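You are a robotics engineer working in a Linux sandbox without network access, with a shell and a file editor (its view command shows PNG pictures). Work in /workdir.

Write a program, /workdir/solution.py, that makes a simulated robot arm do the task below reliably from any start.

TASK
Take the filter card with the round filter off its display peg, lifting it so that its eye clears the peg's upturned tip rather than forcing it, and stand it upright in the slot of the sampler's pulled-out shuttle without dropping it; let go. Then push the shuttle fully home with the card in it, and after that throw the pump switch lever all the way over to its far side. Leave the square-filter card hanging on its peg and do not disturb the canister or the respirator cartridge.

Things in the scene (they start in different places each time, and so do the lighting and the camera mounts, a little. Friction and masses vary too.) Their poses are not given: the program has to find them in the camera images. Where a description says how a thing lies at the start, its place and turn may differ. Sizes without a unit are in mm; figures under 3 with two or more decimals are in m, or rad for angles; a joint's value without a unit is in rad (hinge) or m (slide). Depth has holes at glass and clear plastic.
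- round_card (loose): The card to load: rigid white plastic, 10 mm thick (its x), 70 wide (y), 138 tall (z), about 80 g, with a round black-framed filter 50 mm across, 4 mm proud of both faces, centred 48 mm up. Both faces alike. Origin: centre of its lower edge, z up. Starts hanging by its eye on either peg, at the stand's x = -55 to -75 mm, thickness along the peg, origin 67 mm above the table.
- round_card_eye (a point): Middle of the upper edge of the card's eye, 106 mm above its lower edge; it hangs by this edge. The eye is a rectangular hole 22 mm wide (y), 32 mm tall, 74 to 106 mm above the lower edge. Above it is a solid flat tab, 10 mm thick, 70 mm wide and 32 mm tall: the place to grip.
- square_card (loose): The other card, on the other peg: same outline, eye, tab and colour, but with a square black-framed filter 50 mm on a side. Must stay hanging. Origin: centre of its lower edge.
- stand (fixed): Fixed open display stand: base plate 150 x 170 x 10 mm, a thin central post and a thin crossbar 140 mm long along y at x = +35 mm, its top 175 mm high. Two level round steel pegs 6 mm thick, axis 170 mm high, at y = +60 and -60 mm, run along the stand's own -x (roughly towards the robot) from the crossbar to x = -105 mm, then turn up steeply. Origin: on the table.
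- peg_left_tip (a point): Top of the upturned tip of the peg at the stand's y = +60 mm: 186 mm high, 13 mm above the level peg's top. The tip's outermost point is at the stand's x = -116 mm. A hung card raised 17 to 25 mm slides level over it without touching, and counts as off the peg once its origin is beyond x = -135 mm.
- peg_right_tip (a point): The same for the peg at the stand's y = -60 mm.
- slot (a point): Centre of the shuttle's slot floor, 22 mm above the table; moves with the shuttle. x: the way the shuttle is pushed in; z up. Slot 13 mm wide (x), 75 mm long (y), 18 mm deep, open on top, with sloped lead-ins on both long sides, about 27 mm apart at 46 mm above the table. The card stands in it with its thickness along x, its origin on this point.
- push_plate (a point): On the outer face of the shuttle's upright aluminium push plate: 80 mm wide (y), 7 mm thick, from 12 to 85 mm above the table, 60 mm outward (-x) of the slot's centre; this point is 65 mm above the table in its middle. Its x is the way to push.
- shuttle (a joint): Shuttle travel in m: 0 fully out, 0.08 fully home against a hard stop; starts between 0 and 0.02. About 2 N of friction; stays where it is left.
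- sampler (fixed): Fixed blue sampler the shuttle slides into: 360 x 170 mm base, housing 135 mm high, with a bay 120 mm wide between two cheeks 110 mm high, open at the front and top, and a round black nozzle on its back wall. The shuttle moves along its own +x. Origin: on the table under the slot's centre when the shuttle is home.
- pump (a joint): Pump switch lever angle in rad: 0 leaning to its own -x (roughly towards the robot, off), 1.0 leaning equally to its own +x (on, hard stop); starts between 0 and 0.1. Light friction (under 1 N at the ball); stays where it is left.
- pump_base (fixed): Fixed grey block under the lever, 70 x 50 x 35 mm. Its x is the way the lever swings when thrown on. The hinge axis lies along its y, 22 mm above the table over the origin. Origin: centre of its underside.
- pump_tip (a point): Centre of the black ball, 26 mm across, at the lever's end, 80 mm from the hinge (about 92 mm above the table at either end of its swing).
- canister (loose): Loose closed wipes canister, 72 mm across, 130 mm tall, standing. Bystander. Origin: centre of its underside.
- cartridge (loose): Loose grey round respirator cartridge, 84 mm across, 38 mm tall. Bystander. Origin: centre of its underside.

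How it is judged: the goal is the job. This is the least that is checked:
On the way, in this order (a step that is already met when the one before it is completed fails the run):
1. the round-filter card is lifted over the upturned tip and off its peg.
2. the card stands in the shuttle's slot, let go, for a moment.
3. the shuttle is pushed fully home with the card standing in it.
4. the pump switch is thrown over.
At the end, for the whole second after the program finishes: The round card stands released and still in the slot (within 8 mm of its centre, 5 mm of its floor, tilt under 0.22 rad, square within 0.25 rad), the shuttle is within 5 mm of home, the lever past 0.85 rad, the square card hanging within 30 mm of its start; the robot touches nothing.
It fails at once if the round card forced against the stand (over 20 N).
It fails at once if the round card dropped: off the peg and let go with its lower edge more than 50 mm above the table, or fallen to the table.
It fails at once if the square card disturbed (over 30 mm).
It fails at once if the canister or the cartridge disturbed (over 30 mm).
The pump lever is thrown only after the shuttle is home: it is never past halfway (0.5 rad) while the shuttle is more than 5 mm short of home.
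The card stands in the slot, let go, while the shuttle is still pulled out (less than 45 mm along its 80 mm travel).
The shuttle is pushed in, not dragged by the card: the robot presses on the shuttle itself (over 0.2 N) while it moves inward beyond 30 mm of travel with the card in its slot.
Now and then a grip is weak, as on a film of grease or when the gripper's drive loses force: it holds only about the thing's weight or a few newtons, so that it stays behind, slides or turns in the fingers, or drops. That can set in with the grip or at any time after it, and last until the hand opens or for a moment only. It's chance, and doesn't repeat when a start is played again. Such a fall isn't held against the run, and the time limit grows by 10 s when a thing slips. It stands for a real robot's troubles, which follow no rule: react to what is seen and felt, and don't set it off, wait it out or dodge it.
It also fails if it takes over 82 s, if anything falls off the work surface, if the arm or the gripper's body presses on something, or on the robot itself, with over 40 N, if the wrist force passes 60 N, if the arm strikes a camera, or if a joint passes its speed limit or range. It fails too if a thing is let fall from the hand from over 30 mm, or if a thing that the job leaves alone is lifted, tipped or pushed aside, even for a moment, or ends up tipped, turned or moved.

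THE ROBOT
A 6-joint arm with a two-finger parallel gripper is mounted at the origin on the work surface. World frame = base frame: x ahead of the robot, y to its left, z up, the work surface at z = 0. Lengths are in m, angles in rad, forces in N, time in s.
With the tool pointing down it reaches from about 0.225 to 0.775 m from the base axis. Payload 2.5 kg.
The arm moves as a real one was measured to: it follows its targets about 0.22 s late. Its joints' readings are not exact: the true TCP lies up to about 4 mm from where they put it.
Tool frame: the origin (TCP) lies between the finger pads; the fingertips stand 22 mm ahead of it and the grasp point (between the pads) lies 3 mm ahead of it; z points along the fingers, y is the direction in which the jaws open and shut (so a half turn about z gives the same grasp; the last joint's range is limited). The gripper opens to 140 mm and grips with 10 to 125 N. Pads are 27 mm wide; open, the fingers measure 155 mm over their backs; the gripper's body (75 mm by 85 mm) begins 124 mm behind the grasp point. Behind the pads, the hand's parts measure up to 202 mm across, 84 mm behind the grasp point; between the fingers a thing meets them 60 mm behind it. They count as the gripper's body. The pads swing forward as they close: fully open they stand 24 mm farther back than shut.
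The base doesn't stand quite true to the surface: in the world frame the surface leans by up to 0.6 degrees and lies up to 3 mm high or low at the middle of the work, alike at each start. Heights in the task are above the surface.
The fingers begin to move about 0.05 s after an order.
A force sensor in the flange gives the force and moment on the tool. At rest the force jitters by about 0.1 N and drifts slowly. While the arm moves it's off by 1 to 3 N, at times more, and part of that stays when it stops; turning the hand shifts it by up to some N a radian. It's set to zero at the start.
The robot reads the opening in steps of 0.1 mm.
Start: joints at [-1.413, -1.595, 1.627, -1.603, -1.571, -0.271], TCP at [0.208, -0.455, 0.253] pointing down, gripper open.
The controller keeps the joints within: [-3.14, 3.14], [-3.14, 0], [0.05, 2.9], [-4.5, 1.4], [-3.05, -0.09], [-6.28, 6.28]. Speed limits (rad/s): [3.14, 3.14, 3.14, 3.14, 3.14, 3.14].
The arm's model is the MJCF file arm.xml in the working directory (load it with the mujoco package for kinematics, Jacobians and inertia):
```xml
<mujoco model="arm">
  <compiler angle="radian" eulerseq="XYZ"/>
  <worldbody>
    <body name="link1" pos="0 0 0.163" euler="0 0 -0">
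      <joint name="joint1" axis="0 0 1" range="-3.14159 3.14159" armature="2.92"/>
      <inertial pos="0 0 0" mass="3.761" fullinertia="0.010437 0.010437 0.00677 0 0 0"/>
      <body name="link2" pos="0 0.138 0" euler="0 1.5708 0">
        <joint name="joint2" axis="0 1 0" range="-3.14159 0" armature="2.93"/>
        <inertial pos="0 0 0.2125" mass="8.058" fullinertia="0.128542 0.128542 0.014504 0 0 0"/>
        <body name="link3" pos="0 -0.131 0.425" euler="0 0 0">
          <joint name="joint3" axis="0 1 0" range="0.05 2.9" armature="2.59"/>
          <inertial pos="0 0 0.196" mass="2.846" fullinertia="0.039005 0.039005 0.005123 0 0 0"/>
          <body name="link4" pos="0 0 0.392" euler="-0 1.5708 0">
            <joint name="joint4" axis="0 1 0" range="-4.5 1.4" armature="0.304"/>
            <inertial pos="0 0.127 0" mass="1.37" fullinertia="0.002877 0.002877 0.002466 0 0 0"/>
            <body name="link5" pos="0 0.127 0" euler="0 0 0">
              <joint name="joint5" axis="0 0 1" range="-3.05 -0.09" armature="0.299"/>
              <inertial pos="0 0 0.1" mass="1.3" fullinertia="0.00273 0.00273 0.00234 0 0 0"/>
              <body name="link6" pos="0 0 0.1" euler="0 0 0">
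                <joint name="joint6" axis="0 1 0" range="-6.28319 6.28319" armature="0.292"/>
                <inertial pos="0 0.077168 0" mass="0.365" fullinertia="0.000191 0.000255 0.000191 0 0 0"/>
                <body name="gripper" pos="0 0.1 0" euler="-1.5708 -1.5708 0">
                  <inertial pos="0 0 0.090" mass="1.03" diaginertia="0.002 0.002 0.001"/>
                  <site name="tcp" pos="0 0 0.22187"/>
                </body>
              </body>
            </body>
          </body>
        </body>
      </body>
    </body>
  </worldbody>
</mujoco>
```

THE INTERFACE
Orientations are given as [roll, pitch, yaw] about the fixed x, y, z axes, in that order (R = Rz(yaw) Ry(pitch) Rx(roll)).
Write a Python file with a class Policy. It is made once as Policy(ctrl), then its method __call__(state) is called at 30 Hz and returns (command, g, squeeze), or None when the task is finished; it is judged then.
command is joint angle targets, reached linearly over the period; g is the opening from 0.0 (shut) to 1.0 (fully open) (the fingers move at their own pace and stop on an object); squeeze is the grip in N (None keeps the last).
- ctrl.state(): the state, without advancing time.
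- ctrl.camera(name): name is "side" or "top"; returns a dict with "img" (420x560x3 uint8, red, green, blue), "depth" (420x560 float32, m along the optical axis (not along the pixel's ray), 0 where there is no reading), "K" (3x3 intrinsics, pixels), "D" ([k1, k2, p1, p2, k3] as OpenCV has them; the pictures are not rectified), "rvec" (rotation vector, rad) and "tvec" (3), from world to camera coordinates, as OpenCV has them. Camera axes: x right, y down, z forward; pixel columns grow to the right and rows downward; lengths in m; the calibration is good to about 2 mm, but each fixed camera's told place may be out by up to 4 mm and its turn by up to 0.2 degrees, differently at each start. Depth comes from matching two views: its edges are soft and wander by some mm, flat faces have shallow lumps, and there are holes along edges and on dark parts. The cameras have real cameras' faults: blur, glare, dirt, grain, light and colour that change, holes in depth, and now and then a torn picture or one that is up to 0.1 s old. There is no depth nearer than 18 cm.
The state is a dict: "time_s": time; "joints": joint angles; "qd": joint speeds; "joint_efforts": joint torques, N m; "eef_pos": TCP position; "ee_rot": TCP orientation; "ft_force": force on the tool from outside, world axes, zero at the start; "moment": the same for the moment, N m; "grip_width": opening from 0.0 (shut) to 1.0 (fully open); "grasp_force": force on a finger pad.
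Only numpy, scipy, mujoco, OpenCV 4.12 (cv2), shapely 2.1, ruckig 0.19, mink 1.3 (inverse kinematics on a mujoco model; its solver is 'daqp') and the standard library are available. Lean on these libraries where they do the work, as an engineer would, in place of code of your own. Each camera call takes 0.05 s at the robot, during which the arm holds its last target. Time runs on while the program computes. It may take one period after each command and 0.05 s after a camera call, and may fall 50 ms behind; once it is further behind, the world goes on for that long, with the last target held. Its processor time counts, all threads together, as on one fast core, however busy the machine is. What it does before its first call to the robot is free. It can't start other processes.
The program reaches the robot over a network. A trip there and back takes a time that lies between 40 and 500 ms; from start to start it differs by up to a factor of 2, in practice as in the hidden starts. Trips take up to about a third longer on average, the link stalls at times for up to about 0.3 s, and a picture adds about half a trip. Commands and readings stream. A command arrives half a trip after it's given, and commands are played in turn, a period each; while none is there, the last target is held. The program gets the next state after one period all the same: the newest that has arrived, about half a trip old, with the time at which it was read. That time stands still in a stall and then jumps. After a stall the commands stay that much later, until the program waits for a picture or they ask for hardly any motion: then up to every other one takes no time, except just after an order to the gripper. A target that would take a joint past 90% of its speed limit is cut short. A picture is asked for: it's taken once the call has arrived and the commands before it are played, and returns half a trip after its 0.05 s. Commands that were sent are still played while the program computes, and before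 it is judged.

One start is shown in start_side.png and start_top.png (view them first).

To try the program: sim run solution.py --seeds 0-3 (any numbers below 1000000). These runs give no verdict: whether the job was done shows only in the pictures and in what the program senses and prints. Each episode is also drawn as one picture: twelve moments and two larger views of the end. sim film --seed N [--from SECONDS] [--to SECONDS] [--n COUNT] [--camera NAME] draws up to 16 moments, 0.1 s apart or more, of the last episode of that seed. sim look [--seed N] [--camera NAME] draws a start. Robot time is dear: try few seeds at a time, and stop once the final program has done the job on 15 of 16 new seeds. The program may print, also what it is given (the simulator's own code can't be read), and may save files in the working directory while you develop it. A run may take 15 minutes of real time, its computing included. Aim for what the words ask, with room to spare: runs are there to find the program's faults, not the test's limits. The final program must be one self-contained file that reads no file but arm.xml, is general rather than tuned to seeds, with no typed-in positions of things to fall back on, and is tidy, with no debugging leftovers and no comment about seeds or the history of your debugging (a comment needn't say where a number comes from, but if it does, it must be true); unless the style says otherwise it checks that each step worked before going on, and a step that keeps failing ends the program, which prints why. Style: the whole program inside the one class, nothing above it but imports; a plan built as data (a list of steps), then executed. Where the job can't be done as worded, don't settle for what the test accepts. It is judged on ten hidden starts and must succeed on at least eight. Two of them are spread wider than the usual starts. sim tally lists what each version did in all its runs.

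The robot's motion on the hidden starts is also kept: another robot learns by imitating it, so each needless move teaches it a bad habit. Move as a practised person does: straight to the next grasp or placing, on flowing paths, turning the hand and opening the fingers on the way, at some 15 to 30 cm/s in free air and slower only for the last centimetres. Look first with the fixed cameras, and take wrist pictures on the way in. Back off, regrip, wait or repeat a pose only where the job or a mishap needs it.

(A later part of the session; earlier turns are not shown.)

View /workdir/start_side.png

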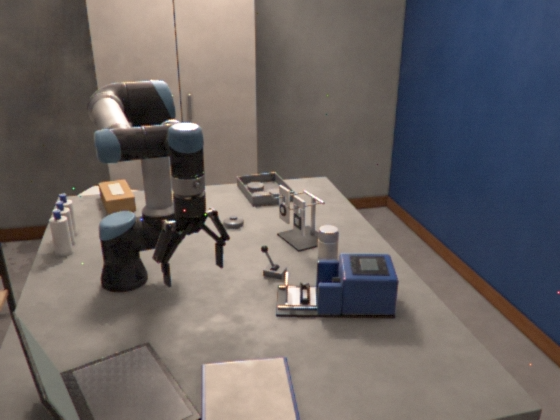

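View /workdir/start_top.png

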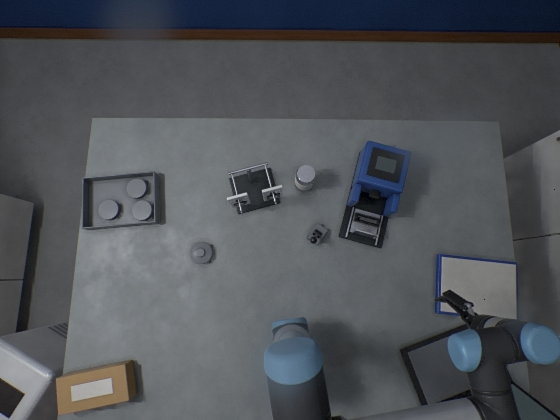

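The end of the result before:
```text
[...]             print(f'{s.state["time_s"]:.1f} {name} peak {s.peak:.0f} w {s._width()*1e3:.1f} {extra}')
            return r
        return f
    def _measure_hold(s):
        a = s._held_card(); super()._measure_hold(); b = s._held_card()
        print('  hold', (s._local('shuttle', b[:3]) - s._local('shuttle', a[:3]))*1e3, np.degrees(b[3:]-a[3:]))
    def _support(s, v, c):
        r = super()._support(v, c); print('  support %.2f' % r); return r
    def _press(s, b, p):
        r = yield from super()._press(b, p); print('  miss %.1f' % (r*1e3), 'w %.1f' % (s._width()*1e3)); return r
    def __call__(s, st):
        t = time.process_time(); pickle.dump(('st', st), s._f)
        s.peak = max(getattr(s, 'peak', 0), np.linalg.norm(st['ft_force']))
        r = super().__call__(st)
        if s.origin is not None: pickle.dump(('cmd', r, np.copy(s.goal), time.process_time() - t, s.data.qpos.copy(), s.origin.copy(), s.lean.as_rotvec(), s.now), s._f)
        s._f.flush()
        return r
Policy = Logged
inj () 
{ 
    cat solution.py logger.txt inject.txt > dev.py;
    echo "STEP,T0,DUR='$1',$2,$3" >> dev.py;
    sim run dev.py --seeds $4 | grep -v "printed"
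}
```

```bash
cd /workdir && cat solution.py logger.txt > dev.py; sim run dev.py --seeds 102-103
```

```text
seed 102: ran (38.53 s, 2.1 s of it while the program computed)
  peaks (forces smoothed over 0.04 s; joint_speed as a share of its limit): {'wrist_N': 27.61, 'joint_speed': 0.37}
  printed:
    run 27
    1.8 survey peak 0 w 140.0 ev -0.64 shuttle [2.1] origin [-1.1 -2.4 -1.5]
    6.2 grip peak 4 w 9.5 
    7.5 lift peak 2 w 9.5 rise 21
    9.6 draw off peak 3 w 9.5 
    12.4 carry peak 3 w 9.5 
      hold [ 3.4  3.4 -2.6] [0. 0. 0.]
    19.4 seat peak 29 w 9.5 edge [-0.   3.3 41.4]
    19.4 s: 'seat' failed: the card does not go into the slot
      hold [-0.3  0.8 -0.2] [0. 0. 0.]
    26.2 seat peak 30 w 9.5 edge [ 0.5  3.3 20. ]
      support 0.95
    28.2 let go peak 15 w 0.0 foot [ 0.8 -1.8 20. ] shuttle [2.]
      miss 0.8 w -0.0
    31.2 push home peak 11 w -0.0 
      miss 1.8 w -0.0
    37.2 throw lever peak 21 w -0.0 
    37.2 s: card loaded, shuttle home, pump on.
seed 103: ran (27.86 s, 1.88 s of it while the program computed)
  peaks (forces smoothed over 0.04 s; joint_speed as a share of its limit): {'wrist_N': 26.49, 'joint_speed': 0.41}
  printed:
    run 28
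    2.4 survey peak 0 w 140.0 ev 2.06 shuttle [1.] origin [-2.6 -1.6  4. ]
    6.4 grip peak 3 w 9.4 
    7.6 lift peak 2 w 9.4 rise 21
    10.0 draw off peak 3 w 9.4 
    11.9 carry peak 3 w 9.4 
      hold [-5.3  0.3  0.9] [0. 0. 0.]
    15.2 seat peak 8 w 9.4 edge [ 0.2 -1.8 24.7]
      support 0.85
    17.2 let go peak 15 w 0.0 foot [ 0.7 -0.  22.8] shuttle [1.]
      miss 0.9 w -0.0
    20.6 push home peak 11 w -0.0 
      miss 1.6 w -0.0
    26.5 throw lever peak 28 w -0.0 
    26.5 s: card loaded, shuttle home, pump on.
seed 102 drawn, picture: /workdir/pics/film_125_102.png
seed 103 drawn, picture: /workdir/pics/film_125_103.png
2 run
```

```bash
cd /workdir && cat t6.py; python t6.py "[(27,12.4,26.5)]" | awk 'NR%3==0' | head -170
```

View /workdir/pics/film_125_102.png

```text
from v import *;import sys
from scipy.spatial.transform import Rotation as Ro
np.set_printoptions(precision=2,suppress=True,linewidth=200)
def dump(k,t0,t1):
    r=run(k);print('run',k);z=None
    for s,c in zip(r['st'],r['cmd']):
        if t0<=s['time_s']<=t1:
            if z is None:z=s
            R=Ro.from_euler('z',-c[1][3]);F=R.apply(s['ft_force']-z['ft_force']);M=R.apply(s['moment']-z['moment'])
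            h=Ro.from_rotvec(c[5]).inv().apply(s['eef_pos']-c[4])+Ro.from_euler('xyz',s['ee_rot']).apply([0,0,.022])
            print(round(s['time_s'],2),R.apply(h)*1e3,'goal',R.apply(c[1][:3])*1e3,'F',F,'M',M,'yc',round((M[0]-.359*F[1])/max(F[2],1)*1e3),round(s['grip_width']*140,1))
if __name__=='__main__':
  for a in eval(sys.argv[1]):dump(*a)
13.24 [ 599.91 -186.78  182.9 ] goal [ 599.14 -187.39  178.91] F [-0.7   0.59  0.53] M [ 0.    0.01 -0.01] yc -210 9.5
13.33 [ 599.91 -186.78  182.9 ] goal [ 598.01 -188.51  172.78] F [-0.56  0.62  0.5 ] M [ 0.01 -0.01 -0.01] yc -217 9.5
13.44 [ 599.91 -186.8   182.83] goal [ 596.88 -189.62  166.65] F [-0.28  0.36  0.48] M [-0.  0. -0.] yc -135 9.5
13.53 [ 599.83 -186.91  182.31] goal [ 596.5 -190.   164.6] F [-0.22  0.5   1.43] M [-0.   -0.02  0.  ] yc -126 9.5
13.64 [ 599.45 -187.31  180.16] goal [ 596.5 -190.   164.6] F [-0.51 -0.06  0.8 ] M [ 0.01 -0.01 -0.01] yc 27 9.5
13.74 [ 598.77 -188.    176.42] goal [ 596.5 -190.   164.6] F [-0.49 -0.29  0.05] M [-0.   -0.01 -0.01] yc 102 9.5
13.83 [ 597.98 -188.73  172.27] goal [ 596.5 -190.   163.4] F [-0.31 -0.15 -0.35] M [ 0.01 -0.    0.  ] yc 58 9.5
13.94 [ 597.19 -189.43  168.25] goal [ 596.5 -190.   161.6] F [0.83 0.34 1.  ] M [-0.01  0.   -0.  ] yc -137 9.5
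14.04 [ 596.8  -189.81  166.16] goal [ 596.5 -190.   159.8] F [ 0.65 -0.29 -0.04] M [-0.01 -0.    0.  ] yc 91 9.5
14.13 [ 596.64 -189.98  165.12] goal [ 596.5 -190.   158. ] F [0.26 0.57 0.73] M [-0.01 -0.    0.  ] yc -214 9.5
14.23 [ 596.58 -190.07  164.13] goal [ 596.5 -190.   156.2] F [0.27 0.02 0.9 ] M [-0.   -0.01  0.  ] yc -12 9.5
14.3 [ 596.55 -190.11  163.32] goal [ 596.5 -190.   154.4] F [ 0.1   0.18 -0.03] M [ 0.    0.01 -0.  ] yc -61 9.5
14.43 [ 596.53 -190.12  161.3 ] goal [ 596.5 -190.   152.6] F [ 0.51 -0.8   0.57] M [-0.01 -0.    0.  ] yc 278 9.5
14.54 [ 596.52 -190.13  159.57] goal [ 596.5 -190.   150.8] F [0.8  0.48 0.32] M [-0.01 -0.01 -0.  ] yc -184 9.5
14.63 [ 596.52 -190.13  158.07] goal [ 596.5 -190.   149. ] F [ 0.97 -0.12  0.41] M [-0.01 -0.   -0.  ] yc 32 9.5
14.73 [ 596.57 -190.14  156.37] goal [ 596.5 -190.   147.2] F [ 0.66 -0.23  1.54] M [ 0.02 -0.3  -0.01] yc 66 9.5
14.83 [ 597.08 -190.21  155.31] goal [ 596.86 -190.02  155.44] F [ 0.69  2.31 14.83] M [ 0.8  -0.   -0.14] yc -2 9.5
14.94 [ 597.61 -190.29  154.79] goal [ 596.86 -190.02  155.44] F [-1.71  3.55 29.19] M [ 1.53  0.9  -0.23] yc 9 9.5
15.04 [ 597.61 -190.22  154.97] goal [ 596.86 -190.02  155.44] F [-1.15  3.17 19.56] M [ 1.18  0.67 -0.22] yc 2 9.5
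15.13 [ 597.39 -190.1   155.28] goal [ 596.82 -189.4   159.44] F [ 0.07  2.39 10.05] M [ 0.78  0.11 -0.14] yc -8 9.5
15.23 [ 597.27 -190.11  155.49] goal [ 596.68 -187.51  159.44] F [0.54 0.99 5.98] M [ 0.44 -0.21 -0.08] yc 15 9.5
15.34 [ 597.16 -190.12  155.67] goal [ 596.54 -185.63  159.44] F [0.84 0.37 2.4 ] M [ 0.17 -0.41 -0.02] yc 16 9.5
15.43 [ 597.   -190.06  156.12] goal [ 596.5  -185.    159.44] F [ 0.86 -0.41  0.66] M [-0.02 -0.29 -0.01] yc 126 9.5
15.53 [ 596.83 -189.62  157.24] goal [ 596.5  -185.    159.44] F [ 0.07 -0.73  0.09] M [-0.01  0.   -0.  ] yc 250 9.5
15.64 [ 596.76 -188.54  158.37] goal [ 596.5  -185.    159.44] F [ 0.67 -0.05  0.07] M [-0.01 -0.   -0.  ] yc 4 9.5
15.73 [ 596.68 -187.34  158.89] goal [ 596.5  -185.    159.44] F [0.34 0.23 0.33] M [-0. -0. -0.] yc -86 9.5
15.84 [ 596.59 -186.2   159.17] goal [ 596.5  -185.    159.44] F [ 1.11 -0.42 -0.12] M [ 0.01 -0.01  0.  ] yc 157 9.5
15.93 [ 596.55 -185.64  159.27] goal [ 596.5  -185.    157.62] F [1.04 0.09 0.65] M [ 0.   -0.01  0.  ] yc -31 9.5
16.03 [ 596.53 -185.35  159.31] goal [ 596.5  -185.    155.79] F [0.82 0.07 0.66] M [ 0.   -0.    0.01] yc -25 9.5
16.13 [ 596.52 -185.22  159.29] goal [ 596.5  -185.    153.97] F [0.73 0.23 0.41] M [-0.   -0.01  0.  ] yc -85 9.5
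16.23 [ 596.53 -185.18  159.03] goal [ 596.5  -185.    152.15] F [0.28 0.2  0.36] M [-0.01 -0.01 -0.  ] yc -77 9.5
16.33 [ 596.53 -185.15  158.25] goal [ 596.5  -185.    150.33] F [-0.47  0.08  1.23] M [-0.01  0.   -0.  ] yc -29 9.5
16.43 [ 596.52 -185.14  156.95] goal [ 596.5 -185.   148.5] F [ 0.58 -0.36  0.26] M [ 0.01 -0.06 -0.01] yc 135 9.5
16.53 [ 596.81 -185.19  155.62] goal [ 596.5  -185.    146.68] F [1.45 0.55 3.37] M [ 0.08 -0.71 -0.04] yc -33 9.5
16.64 [ 596.95 -185.27  154.04] goal [ 596.98 -185.16  154.82] F [2.13 0.48 1.01] M [ 0.04 -0.93 -0.06] yc -129 9.5
16.73 [ 596.86 -185.17  152.19] goal [ 596.98 -185.16  154.82] F [2.85 0.15 1.37] M [-0.02 -0.92 -0.06] yc -56 9.5
16.84 [ 596.88 -185.13  152.27] goal [ 596.98 -185.16  154.82] F [ 1.47 -0.27 -0.07] M [ 0.02 -0.76 -0.04] yc 115 9.5
16.94 [ 597.04 -185.23  153.53] goal [ 596.93 -184.58  158.82] F [ 1.93 -0.41 -0.28] M [ 0.   -0.55 -0.03] yc 151 9.5
17.03 [ 597.09 -185.27  154.18] goal [ 596.76 -182.86  158.82] F [ 1.82 -0.46 -0.7 ] M [ 0.   -0.47 -0.03] yc 167 9.5
17.14 [ 597.1  -185.27  154.64] goal [ 596.6  -181.14  158.82] F [ 1.75 -0.47 -0.25] M [-0.01 -0.44 -0.02] yc 162 9.5
17.23 [ 597.08 -185.22  155.24] goal [ 596.5  -180.    158.82] F [ 0.77 -0.03  0.41] M [-0.02 -0.29 -0.02] yc -8 9.5
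17.34 [ 596.94 -184.8   156.61] goal [ 596.5  -180.    158.82] F [ 0.92 -0.57  0.2 ] M [-0.02 -0.01  0.01] yc 189 9.5
17.44 [ 596.87 -183.9   157.69] goal [ 596.5  -180.    158.82] F [ 0.61 -0.43 -0.16] M [-0.01 -0.01 -0.  ] yc 146 9.5
17.54 [ 596.76 -182.65  158.27] goal [ 596.5  -180.    158.82] F [0.05 0.17 0.26] M [ 0.   -0.01  0.01] yc -57 9.5
17.64 [ 596.65 -181.49  158.54] goal [ 596.5  -180.    158.82] F [0.81 0.3  0.49] M [ 0.01 -0.    0.01] yc -98 9.5
17.73 [ 596.58 -180.85  158.64] goal [ 596.5  -180.    157.61] F [ 0.18 -0.55 -0.53] M [ 0.01  0.   -0.  ] yc 208 9.5
17.84 [ 596.54 -180.39  158.69] goal [ 596.5  -180.    155.79] F [ 0.06 -0.19 -0.34] M [ 0. -0. -0.] yc 73 9.5
17.93 [ 596.52 -180.25  158.7 ] goal [ 596.5  -180.    153.97] F [ 0.03 -0.41 -0.03] M [-0. -0.  0.] yc 145 9.5
18.03 [ 596.52 -180.19  158.58] goal [ 596.5  -180.    152.14] F [-0.12 -0.65  0.4 ] M [-0. -0. -0.] yc 232 9.5
18.14 [ 596.53 -180.16  157.95] goal [ 596.5  -180.    150.32] F [-0.11 -0.58  0.91] M [-0.01 -0.   -0.01] yc 202 9.5
18.24 [ 596.53 -180.15  156.81] goal [ 596.5 -180.   148.5] F [0.09 0.22 0.3 ] M [-0.   -0.01  0.  ] yc -84 9.5
18.34 [ 596.67 -180.17  155.42] goal [ 596.5  -180.    146.68] F [0.68 0.13 3.27] M [ 0.04 -0.45 -0.03] yc -1 9.5
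18.43 [ 597.12 -180.57  154.75] goal [ 596.76 -180.1   155.05] F [ 0.04 -1.14 15.83] M [-0.28  0.25  0.03] yc 8 9.5
18.52 [ 597.37 -181.19  154.23] goal [ 596.76 -180.1   155.05] F [-1.31 -4.12 22.91] M [-1.1   0.77  0.07] yc 16 9.5
18.63 [ 597.21 -180.96  154.62] goal [ 596.76 -180.1   157.05] F [-0.56 -2.39 10.76] M [-0.74  0.16  0.03] yc 11 9.5
18.74 [ 597.07 -180.67  154.86] goal [ 596.69 -181.32  159.05] F [ 0.83 -0.78  4.  ] M [-0.47 -0.31 -0.01] yc -47 9.5
18.83 [ 597.   -180.44  154.94] goal [ 596.6  -183.16  159.05] F [ 1.64 -0.02  1.7 ] M [-0.24 -0.41 -0.01] yc -134 9.5
18.94 [ 596.91 -180.32  155.2 ] goal [ 596.5  -185.    159.05] F [1.46 0.16 1.  ] M [-0.03 -0.34 -0.01] yc -91 9.5
19.04 [ 596.76 -180.45  156.02] goal [ 596.5  -185.    159.05] F [0.24 0.44 0.6 ] M [ 0.01 -0.01  0.01] yc -146 9.5
19.13 [ 596.73 -180.95  157.16] goal [ 596.5  -185.    159.05] F [ 0.9  -0.39  0.5 ] M [ 0.   -0.01  0.  ] yc 144 9.5
19.23 [ 596.7  -182.03  158.12] goal [ 596.5  -185.    159.05] F [0.58 0.07 0.23] M [-0. -0. -0.] yc -26 9.5
19.33 [ 596.62 -183.28  158.59] goal [ 596.5  -185.    159.05] F [ 0.6  -0.42 -0.66] M [-0.01 -0.    0.  ] yc 145 9.5
19.43 [ 596.58 -184.23  158.8 ] goal [ 596.5  -185.41  161.26] F [ 0.58 -0.08  0.57] M [-0.02 -0.    0.  ] yc 10 9.5
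19.53 [ 596.53 -184.74  158.88] goal [ 596.5  -186.66  167.9 ] F [1.17 0.51 0.29] M [-0.01 -0.01  0.  ] yc -192 9.5
19.64 [ 596.51 -184.98  158.92] goal [ 596.5  -187.91  174.54] F [0.88 0.56 0.08] M [-0.   -0.01 -0.  ] yc -205 9.5
19.73 [ 596.46 -185.08  159.18] goal [ 596.5  -189.16  181.18] F [0.32 0.73 0.09] M [ 0.01  0.01 -0.01] yc -247 9.5
19.84 [ 596.46 -185.43  160.78] goal [ 596.5 -190.   185.6] F [ 1.24  0.12 -0.01] M [-0. -0.  0.] yc -45 9.5
19.93 [ 596.46 -186.04  163.95] goal [ 596.5 -190.   185.6] F [ 0.05 -0.03  0.03] M [-0.01 -0.01 -0.01] yc 6 9.5
20.03 [ 596.51 -187.03  169.01] goal [ 596.5 -190.   185.6] F [ 0.79 -0.53 -0.64] M [ 0.   -0.01 -0.  ] yc 194 9.5
20.14 [ 596.56 -188.21  175.17] goal [ 596.5 -190.   185.6] F [-0.36 -0.53 -0.28] M [-0.  0. -0.] yc 189 9.5
20.24 [ 596.6  -189.15  180.01] goal [ 596.5 -190.   185.6] F [0.57 0.19 0.62] M [-0.02 -0.01 -0.  ] yc -82 9.5
20.27 [ 596.6  -189.32  180.94] goal [ 596.5 -190.   185.6] F [0.48 0.28 0.92] M [-0.01 -0.   -0.  ] yc -114 9.5
20.43 [ 596.56 -189.95  184.35] goal [ 596.5 -190.   185.6] F [0.14 0.42 0.1 ] M [ 0.   -0.    0.01] yc -149 9.5
21.3 [ 596.51 -190.14  185.5 ] goal [ 596.58 -190.23  179.35] F [-0.49  0.58  0.06] M [0. 0. 0.] yc -204 9.5
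21.4 [ 596.51 -190.13  185.49] goal [ 596.66 -190.46  173.1 ] F [-0.41  0.51 -0.02] M [-0.    0.   -0.01] yc -186 9.5
21.49 [ 596.53 -190.15  185.35] goal [ 596.75 -190.7   166.84] F [-0.63  0.37  0.61] M [ 0.01  0.   -0.02] yc -121 9.5
21.6 [ 596.58 -190.21  184.15] goal [ 596.78 -190.77  164.76] F [0.29 0.38 0.61] M [ 0. -0.  0.] yc -134 9.5
21.69 [ 596.63 -190.32  181.64] goal [ 596.78 -190.77  164.76] F [0.6  0.54 0.13] M [-0.  0. -0.] yc -198 9.5
21.8 [ 596.68 -190.48  177.08] goal [ 596.78 -190.77  164.76] F [1.4  0.75 0.6 ] M [-0.   -0.01  0.01] yc -269 9.5
21.88 [ 596.7  -190.61  173.08] goal [ 596.78 -190.77  163.56] F [ 0.18 -0.37  0.6 ] M [-0.   -0.01 -0.  ] yc 129 9.5
21.99 [ 596.74 -190.76  168.81] goal [ 596.78 -190.77  161.76] F [0.67 0.97 0.51] M [-0.   -0.01  0.  ] yc -350 9.5
22.09 [ 596.73 -190.82  166.49] goal [ 596.78 -190.77  159.96] F [0.81 0.72 0.74] M [ 0.   -0.01  0.01] yc -255 9.5
22.2 [ 596.77 -190.87  165.21] goal [ 596.78 -190.77  158.16] F [ 0.54 -0.04  0.21] M [0.   0.   0.01] yc 15 9.5
22.3 [ 596.79 -190.9   164.2 ] goal [ 596.78 -190.77  156.36] F [ 0.72 -0.43  0.72] M [-0.   -0.01  0.  ] yc 152 9.5
22.38 [ 596.8  -190.9   163.13] goal [ 596.78 -190.77  154.56] F [ 0.97 -0.18  0.12] M [-0.   -0.    0.01] yc 62 9.5
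22.5 [ 596.79 -190.91  161.35] goal [ 596.78 -190.77  152.76] F [0.67 0.26 0.4 ] M [-0.   -0.01  0.  ] yc -94 9.5
22.59 [ 596.79 -190.91  159.97] goal [ 596.78 -190.77  150.96] F [ 0.85  0.52 -0.24] M [-0.01 -0.   -0.  ] yc -192 9.5
22.68 [ 596.8  -190.91  158.49] goal [ 596.78 -190.77  149.16] F [ 0.46  0.81 -0.05] M [-0. -0. -0.] yc -293 9.5
22.79 [ 596.79 -190.9   156.63] goal [ 596.78 -190.77  147.36] F [0.74 0.33 0.89] M [ 0.   -0.02  0.01] yc -118 9.5
22.9 [ 597.11 -190.94  155.35] goal [ 596.82 -190.74  155.59] F [-2.12  3.05 14.26] M [ 0.88  0.76 -0.11] yc -15 9.5
22.99 [ 597.59 -190.95  154.84] goal [ 596.82 -190.74  155.59] F [-2.06  5.39 26.51] M [ 1.59  1.05 -0.19] yc -13 9.5
23.09 [ 597.78 -190.92  154.87] goal [ 596.82 -190.74  155.59] F [-1.7   4.51 20.67] M [ 1.3   0.79 -0.23] yc -15 9.5
23.19 [ 597.45 -190.89  155.29] goal [ 596.82 -190.12  159.59] F [ 0.46  1.86 10.71] M [ 0.58  0.02 -0.02] yc -8 9.5
23.29 [ 597.31 -190.87  155.6 ] goal [ 596.8  -188.26  159.59] F [1.37 0.86 6.27] M [ 0.37 -0.27  0.02] yc 10 9.5
23.39 [ 597.19 -190.85  155.78] goal [ 596.78 -186.39  159.59] F [ 1.5  -0.14  2.74] M [ 0.11 -0.39  0.03] yc 59 9.5
23.49 [ 596.97 -190.83  156.1 ] goal [ 596.78 -185.77  159.59] F [ 1.1  -0.45  0.78] M [-0.04 -0.23 -0.  ] yc 125 9.5
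23.59 [ 596.82 -190.5   157.08] goal [ 596.78 -185.77  159.59] F [ 0.09 -0.37  0.04] M [-0.02  0.   -0.01] yc 113 9.5
23.69 [ 596.83 -189.68  158.25] goal [ 596.78 -185.77  159.59] F [ 0.08 -0.12 -0.29] M [-0.02  0.01  0.  ] yc 23 9.5
23.78 [ 596.83 -188.53  158.9 ] goal [ 596.78 -185.77  159.59] F [ 0.12 -0.39  0.44] M [-0.  0. -0.] yc 137 9.5
23.9 [ 596.81 -187.18  159.28] goal [ 596.78 -185.77  159.59] F [-0.07 -0.54  0.35] M [ 0.    0.   -0.01] yc 196 9.5
23.99 [ 596.8  -186.52  159.39] goal [ 596.78 -185.77  157.77] F [ 0.36 -0.47 -0.1 ] M [-0.  0. -0.] yc 165 9.5
24.1 [ 596.79 -186.14  159.46] goal [ 596.78 -185.77  155.95] F [ 0.46 -0.52 -0.22] M [ 0.   -0.01 -0.  ] yc 188 9.5
24.19 [ 596.79 -186.01  159.45] goal [ 596.78 -185.77  154.12] F [ 0.76 -0.53 -0.06] M [-0.    0.    0.01] yc 189 9.5
24.3 [ 596.8  -185.96  159.17] goal [ 596.78 -185.77  152.3 ] F [ 0.2  -0.21  0.81] M [-0.  0.  0.] yc 74 9.5
24.39 [ 596.81 -185.94  158.48] goal [ 596.78 -185.77  150.48] F [0.44 0.17 0.38] M [-0.   -0.   -0.01] yc -64 9.5
24.49 [ 596.8  -185.92  157.23] goal [ 596.78 -185.77  148.66] F [ 0.4  -0.39  0.91] M [-0.01 -0.01  0.  ] yc 131 9.5
24.59 [ 596.95 -185.93  155.77] goal [ 596.78 -185.77  146.83] F [ 1.13 -0.26  3.33] M [ 0.06 -0.47 -0.03] yc 45 9.5
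24.7 [ 597.28 -186.    154.29] goal [ 596.78 -185.77  145.01] F [ 2.73 -1.28  0.64] M [-0.1  -0.85 -0.06] yc 359 9.5
24.8 [ 597.14 -185.95  152.26] goal [ 596.78 -185.77  143.19] F [ 3.31 -0.67  0.79] M [-0.02 -0.91 -0.06] yc 224 9.5
24.89 [ 597.15 -185.95  150.59] goal [ 596.78 -185.77  141.37] F [ 1.84 -0.31  1.08] M [-0.01 -0.9  -0.06] yc 91 9.5
24.99 [ 597.15 -185.94  148.77] goal [ 596.78 -185.77  140.76] F [1.54 0.5  0.71] M [-0.02 -0.9  -0.06] yc -194 9.5
25.09 [ 597.15 -185.94  146.95] goal [ 596.78 -185.77  140.76] F [1.68 0.76 1.23] M [-0.02 -0.9  -0.06] yc -236 9.5
25.19 [ 597.15 -185.95  145.14] goal [ 596.78 -185.77  140.76] F [2.43 0.82 0.77] M [-0.01 -0.9  -0.06] yc -304 9.5
25.29 [ 597.14 -185.94  143.46] goal [ 596.78 -185.77  140.05] F [1.62 0.14 1.18] M [-0.02 -0.9  -0.06] yc -58 9.5
25.38 [ 597.13 -185.94  142.27] goal [ 596.78 -185.77  139.35] F [1.19 0.16 0.64] M [-0.01 -0.9  -0.06] yc -72 9.5
25.5 [ 597.13 -185.93  141.41] goal [ 596.78 -185.77  138.64] F [ 1.84 -0.13  0.52] M [-0.01 -0.9  -0.06] yc 37 9.5
25.6 [ 597.14 -185.94  141.  ] goal [ 596.78 -185.77  137.93] F [1.92 0.31 1.03] M [-0.01 -0.88 -0.06] yc -116 9.5
25.7 [ 597.14 -185.93  140.56] goal [ 596.78 -185.77  137.23] F [2.37 0.54 0.98] M [-0.02 -0.87 -0.06] yc -210 9.5
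25.79 [ 597.14 -185.94  140.05] goal [ 596.78 -185.77  136.52] F [2.17 0.16 0.68] M [-0.01 -0.88 -0.06] yc -72 9.5
25.88 [ 597.14 -185.95  139.47] goal [ 596.78 -185.77  135.82] F [ 2.36 -0.15  1.05] M [-0.01 -0.87 -0.06] yc 41 9.5
25.98 [ 597.14 -185.94  138.8 ] goal [ 596.78 -185.77  135.11] F [ 2.37 -0.14  0.65] M [-0.02 -0.89 -0.06] yc 34 9.5
26.1 [ 597.15 -185.94  138.  ] goal [ 596.78 -185.77  134.4 ] F [1.79 0.16 0.64] M [-0.01 -0.88 -0.06] yc -64 9.5
26.19 [ 597.33 -185.93  137.72] goal [ 597.27 -185.76  137.72] F [1.04 1.25 8.25] M [ 0.52 -0.47 -0.07] yc 9 9.5
26.29 [ 597.54 -185.93  137.57] goal [ 597.27 -185.76  143.33] F [-0.2   2.53 14.5 ] M [ 0.88 -0.03 -0.08] yc -2 9.5
26.39 [ 597.   -185.86  136.62] goal [ 597.27 -185.76  160.16] F [ 0.88 -0.18  1.37] M [ 0.    0.02 -0.  ] yc 48 23.5
26.5 [ 597.12 -185.91  136.99] goal [ 597.27 -185.76  177.  ] F [ 1.06 -0.24  2.24] M [-0.01 -0.    0.01] yc 33 39.9
```

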